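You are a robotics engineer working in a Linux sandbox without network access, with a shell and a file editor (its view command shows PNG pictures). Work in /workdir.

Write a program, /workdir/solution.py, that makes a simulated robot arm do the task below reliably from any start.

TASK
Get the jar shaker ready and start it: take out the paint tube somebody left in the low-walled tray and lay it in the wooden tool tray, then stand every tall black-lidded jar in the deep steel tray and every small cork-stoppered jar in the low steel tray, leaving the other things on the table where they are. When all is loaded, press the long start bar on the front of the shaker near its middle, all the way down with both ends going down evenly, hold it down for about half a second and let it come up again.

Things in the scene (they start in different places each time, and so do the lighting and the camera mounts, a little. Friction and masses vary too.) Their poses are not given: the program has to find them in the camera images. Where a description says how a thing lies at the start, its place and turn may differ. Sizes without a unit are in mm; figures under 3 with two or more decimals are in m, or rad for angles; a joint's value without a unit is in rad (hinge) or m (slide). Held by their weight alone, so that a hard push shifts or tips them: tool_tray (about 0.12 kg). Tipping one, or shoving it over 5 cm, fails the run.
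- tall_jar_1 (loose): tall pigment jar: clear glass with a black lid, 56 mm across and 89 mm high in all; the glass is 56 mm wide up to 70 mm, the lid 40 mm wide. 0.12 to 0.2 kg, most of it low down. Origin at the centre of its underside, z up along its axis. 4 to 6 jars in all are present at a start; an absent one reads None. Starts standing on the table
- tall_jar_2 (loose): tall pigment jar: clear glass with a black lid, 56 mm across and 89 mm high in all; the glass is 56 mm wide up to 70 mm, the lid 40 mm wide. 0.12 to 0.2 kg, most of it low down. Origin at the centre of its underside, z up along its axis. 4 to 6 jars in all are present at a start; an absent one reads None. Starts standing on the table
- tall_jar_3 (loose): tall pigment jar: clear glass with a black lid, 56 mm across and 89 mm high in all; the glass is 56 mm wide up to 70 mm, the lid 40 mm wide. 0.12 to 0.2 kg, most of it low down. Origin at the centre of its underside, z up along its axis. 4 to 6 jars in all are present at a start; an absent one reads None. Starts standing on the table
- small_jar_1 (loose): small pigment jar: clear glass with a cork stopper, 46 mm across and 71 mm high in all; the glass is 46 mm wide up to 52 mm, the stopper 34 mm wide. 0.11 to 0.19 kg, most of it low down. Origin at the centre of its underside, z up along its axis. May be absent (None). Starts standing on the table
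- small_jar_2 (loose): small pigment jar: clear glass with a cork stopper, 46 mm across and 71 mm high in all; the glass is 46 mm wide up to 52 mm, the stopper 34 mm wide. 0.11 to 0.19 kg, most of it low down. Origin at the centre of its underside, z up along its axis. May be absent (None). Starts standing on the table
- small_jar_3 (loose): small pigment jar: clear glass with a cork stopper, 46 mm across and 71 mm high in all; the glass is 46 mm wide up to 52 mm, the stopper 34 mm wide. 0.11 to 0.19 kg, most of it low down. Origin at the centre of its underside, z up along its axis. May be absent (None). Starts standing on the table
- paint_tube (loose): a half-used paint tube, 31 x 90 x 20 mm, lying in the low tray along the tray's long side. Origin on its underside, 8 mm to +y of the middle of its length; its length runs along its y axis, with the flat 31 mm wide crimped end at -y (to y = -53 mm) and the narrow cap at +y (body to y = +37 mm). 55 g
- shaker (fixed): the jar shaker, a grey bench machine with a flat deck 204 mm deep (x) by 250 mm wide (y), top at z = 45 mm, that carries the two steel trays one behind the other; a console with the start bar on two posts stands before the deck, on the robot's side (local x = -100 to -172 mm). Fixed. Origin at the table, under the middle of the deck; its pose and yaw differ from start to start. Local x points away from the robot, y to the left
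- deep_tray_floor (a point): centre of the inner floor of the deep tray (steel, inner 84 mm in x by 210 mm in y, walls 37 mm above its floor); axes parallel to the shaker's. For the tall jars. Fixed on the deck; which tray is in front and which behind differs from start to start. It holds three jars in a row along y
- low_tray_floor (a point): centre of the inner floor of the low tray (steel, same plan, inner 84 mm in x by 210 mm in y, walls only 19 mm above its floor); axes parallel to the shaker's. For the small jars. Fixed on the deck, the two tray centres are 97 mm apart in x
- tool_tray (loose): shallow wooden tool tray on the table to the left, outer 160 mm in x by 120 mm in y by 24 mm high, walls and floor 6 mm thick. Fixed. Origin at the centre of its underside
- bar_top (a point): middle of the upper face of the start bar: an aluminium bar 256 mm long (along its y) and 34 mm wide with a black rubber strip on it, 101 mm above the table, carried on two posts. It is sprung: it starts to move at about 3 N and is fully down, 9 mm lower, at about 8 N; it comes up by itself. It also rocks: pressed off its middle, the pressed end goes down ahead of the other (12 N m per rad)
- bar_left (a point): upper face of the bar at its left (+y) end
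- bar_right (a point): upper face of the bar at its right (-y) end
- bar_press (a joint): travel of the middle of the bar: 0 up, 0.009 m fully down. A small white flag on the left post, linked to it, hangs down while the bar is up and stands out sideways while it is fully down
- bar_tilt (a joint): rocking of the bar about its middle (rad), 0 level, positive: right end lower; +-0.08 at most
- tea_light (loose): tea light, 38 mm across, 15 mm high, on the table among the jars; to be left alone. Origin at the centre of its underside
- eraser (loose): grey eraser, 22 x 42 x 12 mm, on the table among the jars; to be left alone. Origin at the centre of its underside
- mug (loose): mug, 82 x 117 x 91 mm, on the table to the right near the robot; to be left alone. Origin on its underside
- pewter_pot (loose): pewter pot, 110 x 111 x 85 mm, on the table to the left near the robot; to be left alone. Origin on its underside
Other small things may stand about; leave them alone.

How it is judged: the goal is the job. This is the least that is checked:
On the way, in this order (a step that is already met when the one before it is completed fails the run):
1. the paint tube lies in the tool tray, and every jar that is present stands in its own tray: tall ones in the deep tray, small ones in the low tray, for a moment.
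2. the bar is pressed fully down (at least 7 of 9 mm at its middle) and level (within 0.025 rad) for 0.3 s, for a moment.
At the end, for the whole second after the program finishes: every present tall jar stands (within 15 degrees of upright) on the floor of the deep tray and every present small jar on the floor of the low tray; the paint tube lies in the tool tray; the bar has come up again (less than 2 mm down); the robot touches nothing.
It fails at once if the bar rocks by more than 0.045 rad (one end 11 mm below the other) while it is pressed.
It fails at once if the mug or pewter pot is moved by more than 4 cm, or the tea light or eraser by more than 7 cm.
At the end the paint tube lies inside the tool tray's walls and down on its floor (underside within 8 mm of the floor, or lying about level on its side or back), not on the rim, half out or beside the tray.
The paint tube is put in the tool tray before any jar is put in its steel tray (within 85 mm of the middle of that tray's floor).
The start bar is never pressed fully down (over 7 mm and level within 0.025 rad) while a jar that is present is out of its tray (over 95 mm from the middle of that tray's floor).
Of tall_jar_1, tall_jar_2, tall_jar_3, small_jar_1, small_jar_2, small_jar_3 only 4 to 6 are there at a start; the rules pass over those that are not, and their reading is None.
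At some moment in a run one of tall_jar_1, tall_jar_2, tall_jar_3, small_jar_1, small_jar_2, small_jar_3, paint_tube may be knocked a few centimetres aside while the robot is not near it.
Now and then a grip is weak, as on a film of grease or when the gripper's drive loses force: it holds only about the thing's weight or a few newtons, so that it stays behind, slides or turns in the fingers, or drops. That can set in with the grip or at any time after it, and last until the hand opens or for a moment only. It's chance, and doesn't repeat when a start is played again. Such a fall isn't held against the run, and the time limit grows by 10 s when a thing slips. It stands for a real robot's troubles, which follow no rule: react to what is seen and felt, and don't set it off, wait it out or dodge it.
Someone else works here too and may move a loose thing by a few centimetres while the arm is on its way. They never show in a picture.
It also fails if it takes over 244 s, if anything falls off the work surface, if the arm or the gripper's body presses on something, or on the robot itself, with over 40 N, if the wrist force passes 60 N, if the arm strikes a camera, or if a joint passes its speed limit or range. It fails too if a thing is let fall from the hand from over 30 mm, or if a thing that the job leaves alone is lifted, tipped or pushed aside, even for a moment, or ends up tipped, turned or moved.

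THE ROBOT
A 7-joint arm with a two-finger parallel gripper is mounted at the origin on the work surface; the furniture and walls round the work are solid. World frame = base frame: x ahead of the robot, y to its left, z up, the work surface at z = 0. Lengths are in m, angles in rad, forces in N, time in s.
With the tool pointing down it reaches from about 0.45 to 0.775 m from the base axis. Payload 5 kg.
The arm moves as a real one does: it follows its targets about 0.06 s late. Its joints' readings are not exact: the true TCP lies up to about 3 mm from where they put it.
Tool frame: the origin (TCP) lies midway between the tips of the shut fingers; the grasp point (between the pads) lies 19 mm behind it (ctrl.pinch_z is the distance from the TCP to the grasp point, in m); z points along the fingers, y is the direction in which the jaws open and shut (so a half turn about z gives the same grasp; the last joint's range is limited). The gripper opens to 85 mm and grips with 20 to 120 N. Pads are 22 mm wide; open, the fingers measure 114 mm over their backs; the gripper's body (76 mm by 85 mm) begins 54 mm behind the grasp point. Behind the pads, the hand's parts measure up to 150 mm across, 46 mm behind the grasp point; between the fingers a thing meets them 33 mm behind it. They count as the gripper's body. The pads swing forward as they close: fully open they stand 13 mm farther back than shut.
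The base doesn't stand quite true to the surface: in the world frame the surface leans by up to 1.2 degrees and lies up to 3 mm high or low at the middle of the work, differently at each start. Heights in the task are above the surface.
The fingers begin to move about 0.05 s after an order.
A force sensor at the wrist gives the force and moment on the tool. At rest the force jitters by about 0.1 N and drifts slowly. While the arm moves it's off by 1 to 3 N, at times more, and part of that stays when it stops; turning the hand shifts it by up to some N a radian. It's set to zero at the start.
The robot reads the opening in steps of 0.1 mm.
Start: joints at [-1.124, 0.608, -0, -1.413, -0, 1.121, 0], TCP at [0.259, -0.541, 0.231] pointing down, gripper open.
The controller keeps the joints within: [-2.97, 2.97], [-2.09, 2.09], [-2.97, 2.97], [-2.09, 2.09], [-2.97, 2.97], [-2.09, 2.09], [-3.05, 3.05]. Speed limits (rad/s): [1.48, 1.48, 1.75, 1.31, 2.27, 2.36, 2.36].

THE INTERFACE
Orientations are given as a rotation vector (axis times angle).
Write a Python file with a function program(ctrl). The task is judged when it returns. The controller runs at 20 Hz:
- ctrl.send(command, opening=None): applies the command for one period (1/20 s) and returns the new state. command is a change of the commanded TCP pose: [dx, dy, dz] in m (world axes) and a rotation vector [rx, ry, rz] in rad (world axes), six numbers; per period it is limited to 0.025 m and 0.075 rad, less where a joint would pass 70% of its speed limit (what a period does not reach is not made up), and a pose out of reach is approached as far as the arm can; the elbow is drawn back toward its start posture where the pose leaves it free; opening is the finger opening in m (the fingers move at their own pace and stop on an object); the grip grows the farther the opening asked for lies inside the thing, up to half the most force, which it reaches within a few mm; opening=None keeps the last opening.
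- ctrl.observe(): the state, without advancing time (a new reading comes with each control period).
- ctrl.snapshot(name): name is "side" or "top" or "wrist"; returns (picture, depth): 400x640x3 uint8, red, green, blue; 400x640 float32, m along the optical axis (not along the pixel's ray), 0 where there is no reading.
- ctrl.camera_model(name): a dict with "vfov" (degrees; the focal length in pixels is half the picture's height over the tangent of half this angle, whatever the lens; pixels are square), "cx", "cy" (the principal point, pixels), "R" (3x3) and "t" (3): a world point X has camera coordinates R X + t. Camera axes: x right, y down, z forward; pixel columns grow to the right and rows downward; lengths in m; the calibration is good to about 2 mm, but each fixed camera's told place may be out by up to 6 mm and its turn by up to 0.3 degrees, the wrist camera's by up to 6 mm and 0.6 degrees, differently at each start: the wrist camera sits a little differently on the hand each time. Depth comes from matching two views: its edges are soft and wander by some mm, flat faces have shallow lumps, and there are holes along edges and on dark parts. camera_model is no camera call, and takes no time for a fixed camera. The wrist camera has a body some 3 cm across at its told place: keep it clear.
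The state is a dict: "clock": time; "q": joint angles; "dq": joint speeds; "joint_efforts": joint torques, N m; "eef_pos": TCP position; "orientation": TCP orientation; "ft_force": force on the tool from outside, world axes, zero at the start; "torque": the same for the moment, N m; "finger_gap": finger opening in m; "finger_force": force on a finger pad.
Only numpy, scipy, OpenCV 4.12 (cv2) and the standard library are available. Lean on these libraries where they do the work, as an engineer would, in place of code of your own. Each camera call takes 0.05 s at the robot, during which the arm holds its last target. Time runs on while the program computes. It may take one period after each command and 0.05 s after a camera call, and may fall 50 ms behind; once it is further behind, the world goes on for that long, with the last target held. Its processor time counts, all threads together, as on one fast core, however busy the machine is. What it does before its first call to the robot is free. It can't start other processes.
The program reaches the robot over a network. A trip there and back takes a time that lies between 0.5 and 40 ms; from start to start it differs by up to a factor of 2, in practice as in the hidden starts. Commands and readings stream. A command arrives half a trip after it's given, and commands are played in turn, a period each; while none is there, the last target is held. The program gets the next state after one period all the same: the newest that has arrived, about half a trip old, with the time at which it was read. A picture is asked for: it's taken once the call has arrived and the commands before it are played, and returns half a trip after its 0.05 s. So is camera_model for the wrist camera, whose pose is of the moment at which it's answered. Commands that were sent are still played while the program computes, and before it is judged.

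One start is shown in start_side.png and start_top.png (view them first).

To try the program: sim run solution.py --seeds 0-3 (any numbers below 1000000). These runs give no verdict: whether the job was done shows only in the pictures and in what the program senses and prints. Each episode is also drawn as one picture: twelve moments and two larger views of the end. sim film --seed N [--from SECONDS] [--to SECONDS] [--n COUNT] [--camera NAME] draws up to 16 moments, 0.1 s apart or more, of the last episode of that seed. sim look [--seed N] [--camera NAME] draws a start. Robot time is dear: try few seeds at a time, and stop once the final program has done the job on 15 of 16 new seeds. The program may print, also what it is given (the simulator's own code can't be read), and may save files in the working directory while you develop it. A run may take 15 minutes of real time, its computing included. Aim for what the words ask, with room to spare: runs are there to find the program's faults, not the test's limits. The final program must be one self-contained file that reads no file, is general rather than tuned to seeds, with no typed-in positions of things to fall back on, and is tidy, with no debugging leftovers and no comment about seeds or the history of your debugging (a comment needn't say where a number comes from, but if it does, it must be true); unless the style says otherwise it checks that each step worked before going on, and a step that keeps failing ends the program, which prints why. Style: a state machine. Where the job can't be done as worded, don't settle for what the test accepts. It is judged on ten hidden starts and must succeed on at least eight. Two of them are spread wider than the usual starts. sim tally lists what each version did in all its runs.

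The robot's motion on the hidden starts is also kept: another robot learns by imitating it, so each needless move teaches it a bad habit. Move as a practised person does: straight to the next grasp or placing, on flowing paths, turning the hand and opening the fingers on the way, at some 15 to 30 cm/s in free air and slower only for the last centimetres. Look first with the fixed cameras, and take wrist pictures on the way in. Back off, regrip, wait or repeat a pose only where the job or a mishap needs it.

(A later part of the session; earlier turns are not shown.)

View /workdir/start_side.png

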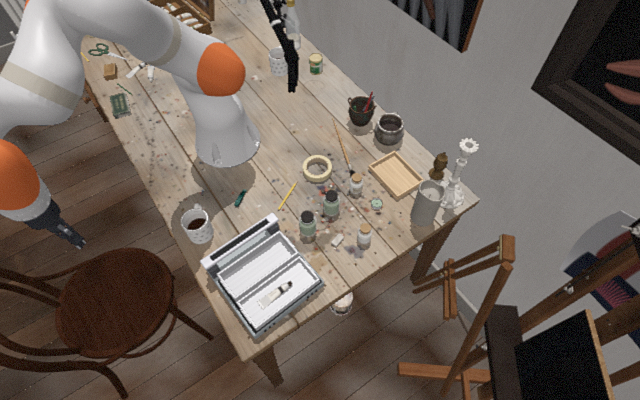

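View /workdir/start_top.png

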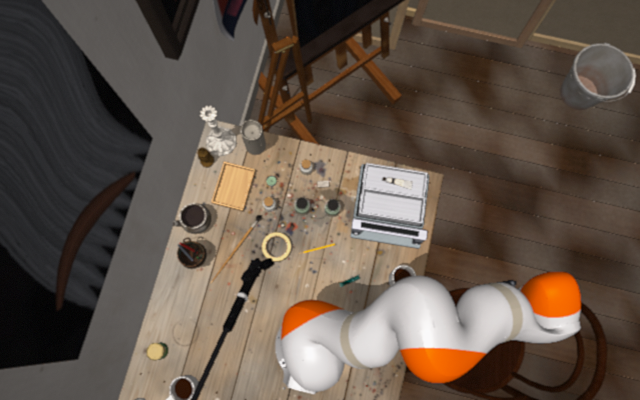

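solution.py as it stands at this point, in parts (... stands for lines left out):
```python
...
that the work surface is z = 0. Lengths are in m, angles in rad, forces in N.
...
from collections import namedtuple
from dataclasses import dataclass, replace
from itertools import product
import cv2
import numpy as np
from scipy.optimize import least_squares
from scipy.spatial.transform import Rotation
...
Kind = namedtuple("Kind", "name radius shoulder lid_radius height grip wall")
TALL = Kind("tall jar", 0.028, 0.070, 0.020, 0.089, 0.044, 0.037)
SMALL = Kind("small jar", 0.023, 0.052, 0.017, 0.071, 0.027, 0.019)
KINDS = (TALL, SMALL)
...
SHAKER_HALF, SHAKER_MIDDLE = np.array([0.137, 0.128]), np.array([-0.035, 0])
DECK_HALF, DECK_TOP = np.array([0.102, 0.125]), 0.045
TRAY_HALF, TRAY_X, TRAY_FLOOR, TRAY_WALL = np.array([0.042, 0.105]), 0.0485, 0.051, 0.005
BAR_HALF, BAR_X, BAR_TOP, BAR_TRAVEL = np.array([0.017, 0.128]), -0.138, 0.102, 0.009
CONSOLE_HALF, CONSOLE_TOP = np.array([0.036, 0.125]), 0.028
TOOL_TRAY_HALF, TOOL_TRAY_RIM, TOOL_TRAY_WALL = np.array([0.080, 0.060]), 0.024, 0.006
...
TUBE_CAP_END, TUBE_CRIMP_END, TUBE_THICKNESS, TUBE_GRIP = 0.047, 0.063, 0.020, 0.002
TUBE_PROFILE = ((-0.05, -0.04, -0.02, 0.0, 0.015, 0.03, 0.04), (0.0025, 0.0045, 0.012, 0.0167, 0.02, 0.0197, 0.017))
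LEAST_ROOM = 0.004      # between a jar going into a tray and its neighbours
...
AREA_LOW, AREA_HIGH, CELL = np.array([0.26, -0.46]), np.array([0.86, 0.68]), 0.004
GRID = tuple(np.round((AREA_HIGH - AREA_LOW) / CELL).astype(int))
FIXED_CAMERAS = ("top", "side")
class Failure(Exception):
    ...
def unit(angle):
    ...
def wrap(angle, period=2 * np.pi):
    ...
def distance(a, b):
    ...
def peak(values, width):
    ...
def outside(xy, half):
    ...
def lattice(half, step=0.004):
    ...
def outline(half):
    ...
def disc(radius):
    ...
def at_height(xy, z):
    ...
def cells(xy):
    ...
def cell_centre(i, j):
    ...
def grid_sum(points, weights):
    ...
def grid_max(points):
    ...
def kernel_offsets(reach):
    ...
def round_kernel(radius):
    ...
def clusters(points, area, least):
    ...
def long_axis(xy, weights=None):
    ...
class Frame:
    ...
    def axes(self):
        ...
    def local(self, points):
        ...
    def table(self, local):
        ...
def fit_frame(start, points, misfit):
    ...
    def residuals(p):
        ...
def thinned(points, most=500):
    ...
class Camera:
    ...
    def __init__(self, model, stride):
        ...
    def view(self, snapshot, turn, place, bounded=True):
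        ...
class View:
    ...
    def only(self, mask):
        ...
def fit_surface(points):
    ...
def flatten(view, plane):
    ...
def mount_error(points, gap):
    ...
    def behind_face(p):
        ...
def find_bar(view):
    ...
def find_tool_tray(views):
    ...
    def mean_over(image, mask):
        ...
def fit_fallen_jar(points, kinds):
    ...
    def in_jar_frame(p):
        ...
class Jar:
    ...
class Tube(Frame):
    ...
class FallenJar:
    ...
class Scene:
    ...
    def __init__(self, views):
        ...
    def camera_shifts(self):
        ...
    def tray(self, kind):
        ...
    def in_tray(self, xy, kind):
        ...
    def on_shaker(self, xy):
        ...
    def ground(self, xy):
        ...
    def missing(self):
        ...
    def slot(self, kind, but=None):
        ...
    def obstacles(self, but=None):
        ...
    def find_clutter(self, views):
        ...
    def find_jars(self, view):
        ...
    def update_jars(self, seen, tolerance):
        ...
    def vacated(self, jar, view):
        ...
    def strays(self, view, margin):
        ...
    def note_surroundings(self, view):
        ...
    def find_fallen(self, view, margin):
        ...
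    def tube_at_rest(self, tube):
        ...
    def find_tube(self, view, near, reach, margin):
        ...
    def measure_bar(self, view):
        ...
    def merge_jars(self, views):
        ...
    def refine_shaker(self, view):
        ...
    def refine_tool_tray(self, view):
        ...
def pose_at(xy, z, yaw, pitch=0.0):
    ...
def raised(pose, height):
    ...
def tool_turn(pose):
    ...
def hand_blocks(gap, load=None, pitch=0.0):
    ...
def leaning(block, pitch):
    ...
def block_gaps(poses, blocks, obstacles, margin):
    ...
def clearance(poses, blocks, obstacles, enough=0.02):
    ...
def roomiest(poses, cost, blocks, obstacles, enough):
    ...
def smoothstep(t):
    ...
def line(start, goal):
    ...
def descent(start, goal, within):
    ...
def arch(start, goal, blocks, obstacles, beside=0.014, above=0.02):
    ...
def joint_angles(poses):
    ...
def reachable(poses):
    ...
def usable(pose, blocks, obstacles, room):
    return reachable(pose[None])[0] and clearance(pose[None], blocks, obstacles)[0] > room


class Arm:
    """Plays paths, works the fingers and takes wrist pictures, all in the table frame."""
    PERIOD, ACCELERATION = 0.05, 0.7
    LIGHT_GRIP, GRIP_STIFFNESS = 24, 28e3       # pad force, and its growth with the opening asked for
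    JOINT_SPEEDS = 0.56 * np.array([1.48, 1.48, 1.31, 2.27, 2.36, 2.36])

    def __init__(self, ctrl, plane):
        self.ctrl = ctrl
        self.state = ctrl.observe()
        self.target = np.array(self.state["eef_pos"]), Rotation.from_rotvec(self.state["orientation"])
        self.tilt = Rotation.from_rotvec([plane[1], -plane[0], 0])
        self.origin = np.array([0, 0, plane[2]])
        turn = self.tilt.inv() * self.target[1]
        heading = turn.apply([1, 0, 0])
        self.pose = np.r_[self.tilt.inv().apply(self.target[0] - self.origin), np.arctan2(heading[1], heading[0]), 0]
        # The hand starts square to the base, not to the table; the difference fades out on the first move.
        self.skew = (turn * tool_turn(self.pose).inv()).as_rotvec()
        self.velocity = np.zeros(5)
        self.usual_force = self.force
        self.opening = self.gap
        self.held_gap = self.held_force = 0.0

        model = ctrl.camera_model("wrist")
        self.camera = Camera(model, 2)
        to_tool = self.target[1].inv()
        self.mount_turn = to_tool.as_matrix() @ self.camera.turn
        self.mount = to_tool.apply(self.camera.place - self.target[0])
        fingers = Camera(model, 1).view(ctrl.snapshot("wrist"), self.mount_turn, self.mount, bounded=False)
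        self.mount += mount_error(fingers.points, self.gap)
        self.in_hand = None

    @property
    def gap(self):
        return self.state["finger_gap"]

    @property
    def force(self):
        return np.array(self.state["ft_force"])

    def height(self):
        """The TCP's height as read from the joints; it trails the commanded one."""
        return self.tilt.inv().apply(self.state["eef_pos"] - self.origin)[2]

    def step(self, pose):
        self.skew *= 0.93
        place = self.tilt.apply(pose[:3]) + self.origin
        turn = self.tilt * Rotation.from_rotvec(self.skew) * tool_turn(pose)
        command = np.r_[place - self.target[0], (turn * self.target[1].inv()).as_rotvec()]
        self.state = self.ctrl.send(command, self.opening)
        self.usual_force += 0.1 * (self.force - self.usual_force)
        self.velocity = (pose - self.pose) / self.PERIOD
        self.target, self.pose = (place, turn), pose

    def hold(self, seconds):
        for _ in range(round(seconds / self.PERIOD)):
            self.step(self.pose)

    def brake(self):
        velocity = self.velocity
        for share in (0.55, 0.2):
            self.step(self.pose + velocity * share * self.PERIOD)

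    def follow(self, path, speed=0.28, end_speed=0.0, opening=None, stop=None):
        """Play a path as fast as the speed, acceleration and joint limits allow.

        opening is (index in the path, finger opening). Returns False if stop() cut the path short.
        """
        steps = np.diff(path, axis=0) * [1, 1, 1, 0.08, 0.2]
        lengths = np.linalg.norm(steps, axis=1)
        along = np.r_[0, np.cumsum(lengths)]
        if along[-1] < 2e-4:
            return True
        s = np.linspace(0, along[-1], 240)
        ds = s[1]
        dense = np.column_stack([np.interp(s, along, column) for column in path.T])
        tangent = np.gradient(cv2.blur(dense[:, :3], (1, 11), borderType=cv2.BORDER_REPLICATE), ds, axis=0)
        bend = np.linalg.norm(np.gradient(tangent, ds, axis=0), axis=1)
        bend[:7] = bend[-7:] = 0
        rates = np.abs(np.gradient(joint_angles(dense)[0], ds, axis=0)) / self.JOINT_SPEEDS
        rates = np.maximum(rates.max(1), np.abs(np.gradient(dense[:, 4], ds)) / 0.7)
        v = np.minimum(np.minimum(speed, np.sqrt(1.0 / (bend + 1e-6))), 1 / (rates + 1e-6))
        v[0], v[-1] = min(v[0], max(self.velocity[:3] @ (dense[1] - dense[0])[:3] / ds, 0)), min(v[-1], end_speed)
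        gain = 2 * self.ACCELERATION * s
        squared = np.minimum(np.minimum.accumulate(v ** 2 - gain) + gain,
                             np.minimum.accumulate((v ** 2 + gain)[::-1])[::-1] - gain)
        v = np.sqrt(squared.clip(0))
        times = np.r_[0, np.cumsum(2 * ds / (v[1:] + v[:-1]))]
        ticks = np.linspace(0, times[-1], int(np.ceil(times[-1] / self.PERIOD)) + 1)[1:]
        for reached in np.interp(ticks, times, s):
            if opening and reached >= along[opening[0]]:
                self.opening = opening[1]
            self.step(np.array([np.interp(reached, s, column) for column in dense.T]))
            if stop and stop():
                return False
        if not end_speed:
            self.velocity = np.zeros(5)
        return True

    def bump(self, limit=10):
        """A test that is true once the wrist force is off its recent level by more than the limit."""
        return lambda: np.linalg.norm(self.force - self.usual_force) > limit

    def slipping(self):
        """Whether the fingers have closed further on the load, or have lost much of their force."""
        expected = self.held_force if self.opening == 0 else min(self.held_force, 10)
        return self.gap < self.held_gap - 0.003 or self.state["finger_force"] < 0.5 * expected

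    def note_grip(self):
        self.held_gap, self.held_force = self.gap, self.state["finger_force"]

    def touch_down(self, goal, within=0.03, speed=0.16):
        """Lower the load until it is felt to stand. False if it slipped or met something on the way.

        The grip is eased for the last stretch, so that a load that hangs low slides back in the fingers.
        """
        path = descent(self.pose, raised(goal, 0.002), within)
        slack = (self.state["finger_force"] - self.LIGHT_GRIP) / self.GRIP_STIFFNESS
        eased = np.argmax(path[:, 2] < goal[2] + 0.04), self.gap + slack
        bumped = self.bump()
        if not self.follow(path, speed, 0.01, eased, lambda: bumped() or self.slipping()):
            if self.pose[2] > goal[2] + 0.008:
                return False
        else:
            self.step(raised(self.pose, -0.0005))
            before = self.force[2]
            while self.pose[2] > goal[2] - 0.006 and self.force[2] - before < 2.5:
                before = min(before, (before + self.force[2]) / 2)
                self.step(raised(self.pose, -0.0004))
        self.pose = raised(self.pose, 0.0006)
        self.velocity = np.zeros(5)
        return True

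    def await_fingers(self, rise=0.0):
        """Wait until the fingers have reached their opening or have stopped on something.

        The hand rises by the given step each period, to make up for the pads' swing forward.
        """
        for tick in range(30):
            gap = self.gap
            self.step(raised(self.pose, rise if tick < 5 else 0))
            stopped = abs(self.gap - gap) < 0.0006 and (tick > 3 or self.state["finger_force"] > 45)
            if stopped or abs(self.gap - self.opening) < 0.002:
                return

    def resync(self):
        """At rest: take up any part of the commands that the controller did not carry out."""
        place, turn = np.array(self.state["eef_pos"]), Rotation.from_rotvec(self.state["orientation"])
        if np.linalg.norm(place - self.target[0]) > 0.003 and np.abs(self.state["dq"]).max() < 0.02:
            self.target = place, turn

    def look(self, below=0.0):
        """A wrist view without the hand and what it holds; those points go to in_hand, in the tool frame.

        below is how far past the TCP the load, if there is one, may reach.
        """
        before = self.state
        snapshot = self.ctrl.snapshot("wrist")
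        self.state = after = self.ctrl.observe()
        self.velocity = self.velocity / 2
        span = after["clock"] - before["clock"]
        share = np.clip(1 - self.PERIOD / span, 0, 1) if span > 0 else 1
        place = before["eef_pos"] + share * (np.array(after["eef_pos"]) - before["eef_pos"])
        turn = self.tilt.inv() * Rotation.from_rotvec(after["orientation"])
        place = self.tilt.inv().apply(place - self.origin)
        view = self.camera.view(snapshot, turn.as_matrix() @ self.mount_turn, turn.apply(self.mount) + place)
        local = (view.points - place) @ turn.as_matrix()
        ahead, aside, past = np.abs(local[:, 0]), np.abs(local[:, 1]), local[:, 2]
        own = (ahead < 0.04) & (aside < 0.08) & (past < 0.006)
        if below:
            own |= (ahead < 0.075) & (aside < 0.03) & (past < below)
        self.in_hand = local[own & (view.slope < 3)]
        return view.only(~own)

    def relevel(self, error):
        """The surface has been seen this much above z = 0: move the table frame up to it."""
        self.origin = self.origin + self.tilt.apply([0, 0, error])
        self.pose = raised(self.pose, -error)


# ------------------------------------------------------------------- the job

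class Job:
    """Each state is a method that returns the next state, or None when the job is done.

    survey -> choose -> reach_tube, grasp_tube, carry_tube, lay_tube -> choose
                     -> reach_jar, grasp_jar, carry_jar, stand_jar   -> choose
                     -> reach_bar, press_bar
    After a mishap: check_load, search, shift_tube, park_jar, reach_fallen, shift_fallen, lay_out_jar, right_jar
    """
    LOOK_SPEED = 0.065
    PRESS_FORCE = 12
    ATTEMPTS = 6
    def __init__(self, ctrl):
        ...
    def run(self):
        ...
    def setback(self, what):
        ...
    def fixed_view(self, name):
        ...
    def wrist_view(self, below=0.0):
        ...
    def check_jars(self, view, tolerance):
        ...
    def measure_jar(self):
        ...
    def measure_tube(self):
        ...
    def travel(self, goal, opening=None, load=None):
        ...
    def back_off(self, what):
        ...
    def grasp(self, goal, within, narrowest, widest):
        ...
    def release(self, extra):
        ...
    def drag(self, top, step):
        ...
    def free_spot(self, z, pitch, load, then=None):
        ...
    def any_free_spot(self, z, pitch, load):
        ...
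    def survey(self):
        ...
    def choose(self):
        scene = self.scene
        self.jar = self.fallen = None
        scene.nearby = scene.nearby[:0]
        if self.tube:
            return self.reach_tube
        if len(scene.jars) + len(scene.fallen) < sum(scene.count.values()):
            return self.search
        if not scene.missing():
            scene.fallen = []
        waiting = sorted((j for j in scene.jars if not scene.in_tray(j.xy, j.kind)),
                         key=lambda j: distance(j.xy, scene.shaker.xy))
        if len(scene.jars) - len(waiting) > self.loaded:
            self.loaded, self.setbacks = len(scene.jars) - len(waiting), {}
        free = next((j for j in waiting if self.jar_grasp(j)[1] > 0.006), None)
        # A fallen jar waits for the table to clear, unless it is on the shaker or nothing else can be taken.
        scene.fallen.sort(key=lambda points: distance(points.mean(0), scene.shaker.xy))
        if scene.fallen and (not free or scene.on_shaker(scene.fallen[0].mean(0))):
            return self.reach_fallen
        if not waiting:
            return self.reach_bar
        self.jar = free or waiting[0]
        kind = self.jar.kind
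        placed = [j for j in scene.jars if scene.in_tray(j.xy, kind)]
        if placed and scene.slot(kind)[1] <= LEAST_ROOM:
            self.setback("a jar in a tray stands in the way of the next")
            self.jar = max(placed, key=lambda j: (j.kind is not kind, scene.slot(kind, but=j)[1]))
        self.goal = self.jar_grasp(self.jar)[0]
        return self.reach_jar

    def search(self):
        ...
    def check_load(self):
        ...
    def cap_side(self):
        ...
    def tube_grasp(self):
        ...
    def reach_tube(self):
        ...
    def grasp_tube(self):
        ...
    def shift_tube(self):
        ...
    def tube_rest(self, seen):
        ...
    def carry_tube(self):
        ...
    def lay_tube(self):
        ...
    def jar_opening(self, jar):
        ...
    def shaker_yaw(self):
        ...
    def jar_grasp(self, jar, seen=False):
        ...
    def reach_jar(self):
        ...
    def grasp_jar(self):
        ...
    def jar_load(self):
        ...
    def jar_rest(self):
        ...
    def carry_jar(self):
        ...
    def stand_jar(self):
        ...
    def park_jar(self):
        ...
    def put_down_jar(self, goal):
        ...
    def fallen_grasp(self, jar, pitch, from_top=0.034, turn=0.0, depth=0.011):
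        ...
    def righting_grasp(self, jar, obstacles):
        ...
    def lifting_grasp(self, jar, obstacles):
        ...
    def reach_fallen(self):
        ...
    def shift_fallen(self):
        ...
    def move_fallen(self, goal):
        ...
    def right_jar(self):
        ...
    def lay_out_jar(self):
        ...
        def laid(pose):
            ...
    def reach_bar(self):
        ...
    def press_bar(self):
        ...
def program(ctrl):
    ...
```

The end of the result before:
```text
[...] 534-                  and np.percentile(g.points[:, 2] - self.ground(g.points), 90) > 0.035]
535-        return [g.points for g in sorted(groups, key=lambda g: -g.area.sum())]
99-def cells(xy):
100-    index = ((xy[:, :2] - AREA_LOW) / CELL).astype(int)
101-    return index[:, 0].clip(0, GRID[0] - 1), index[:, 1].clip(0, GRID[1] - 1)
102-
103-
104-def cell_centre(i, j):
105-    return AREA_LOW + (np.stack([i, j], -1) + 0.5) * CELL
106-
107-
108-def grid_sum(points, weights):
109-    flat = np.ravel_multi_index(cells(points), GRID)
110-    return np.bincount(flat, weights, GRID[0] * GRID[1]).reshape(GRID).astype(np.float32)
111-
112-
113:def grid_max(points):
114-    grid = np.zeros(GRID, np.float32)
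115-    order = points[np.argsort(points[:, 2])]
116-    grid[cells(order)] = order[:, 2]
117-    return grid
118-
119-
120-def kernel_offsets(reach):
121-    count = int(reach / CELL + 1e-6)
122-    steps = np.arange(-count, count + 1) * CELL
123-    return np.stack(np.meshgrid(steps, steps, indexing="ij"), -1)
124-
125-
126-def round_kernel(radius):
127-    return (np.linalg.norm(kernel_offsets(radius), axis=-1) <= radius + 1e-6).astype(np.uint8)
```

```bash
cd /workdir; (cat dev.py; cat <<'E'

def HOOK(job,state):
    if state.__name__=='reach_tube': raise Failure('survey only')
    return state
E
) > x.py; grep -n "def [a-z_]*(self):" solution.py | sed -n 1,80p | tr '\n' ' '; grep -n "AREA_LOW\|AREA_HIGH" solution.py | head; sed -n 683,712p solution.py
```

```text
149:    def axes(self): 372:    def camera_shifts(self): 392:    def missing(self): 797:    def gap(self): 801:    def force(self): 804:    def height(self): 822:    def brake(self): 867:    def slipping(self): 872:    def note_grip(self): 909:    def resync(self): 972:    def run(self): 1011:    def measure_jar(self): 1023:    def measure_tube(self): 1130:    def survey(self): 1146:    def choose(self): 1176:    def search(self): 1212:    def check_load(self): 1241:    def cap_side(self): 1244:    def tube_grasp(self): 1252:    def reach_tube(self): 1268:    def grasp_tube(self): 1282:    def shift_tube(self): 1307:    def carry_tube(self): 1324:    def lay_tube(self): 1355:    def shaker_yaw(self): 1371:    def reach_jar(self): 1396:    def grasp_jar(self): 1406:    def jar_load(self): 1409:    def jar_rest(self): 1414:    def carry_jar(self): 1426:    def stand_jar(self): 1436:    def park_jar(self): 1493:    def reach_fallen(self): 1526:    def shift_fallen(self): 1562:    def right_jar(self): 1574:    def lay_out_jar(self): 1597:    def reach_bar(self): 1620:    def press_bar(self): 41:AREA_LOW, AREA_HIGH, CELL = np.array([0.26, -0.46]), np.array([0.86, 0.68]), 0.004
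42:GRID = tuple(np.round((AREA_HIGH - AREA_LOW) / CELL).astype(int))
100:    index = ((xy[:, :2] - AREA_LOW) / CELL).astype(int)
105:    return AREA_LOW + (np.stack([i, j], -1) + 0.5) * CELL
196:            keep &= cv2.inRange(points, (*AREA_LOW, -0.04), (*AREA_HIGH, 0.45)) > 0
1114:        poses = poses[(poses[:, 0] > AREA_LOW[0] + 0.1) & (poses[:, 0] < scene.far_edge - 0.04)
def roomiest(poses, cost, blocks, obstacles, enough):
    """The reachable pose with the best balance of cost and room, and its room."""
    within_reach = reachable(poses)
    if not within_reach.any():
        raise Failure("a place is out of the arm's reach")
    poses, cost = poses[within_reach], cost[within_reach]
    room = clearance(poses, blocks, obstacles, enough)
    best = np.argmin(cost - 200 * room + 5 * (room < 0.002))
    return poses[best], room[best]


def smoothstep(t):
    t = np.clip(t, 0, 1)
    return t * t * (3 - 2 * t)


def line(start, goal):
    return np.linspace(start, goal, 24)


def descent(start, goal, within):
    """Straight down, with any sideways step and turn blended into the first stretch."""
    path = line(start, goal)
    drop = max(start[2] - goal[2], 1e-3)
    blend = smoothstep(np.linspace(0, 1, len(path)) * drop / min(within, drop))
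    level = [0, 1, 3, 4]
    path[:, level] = start[level] + blend[:, None] * (goal - start)[level]
    return path
```

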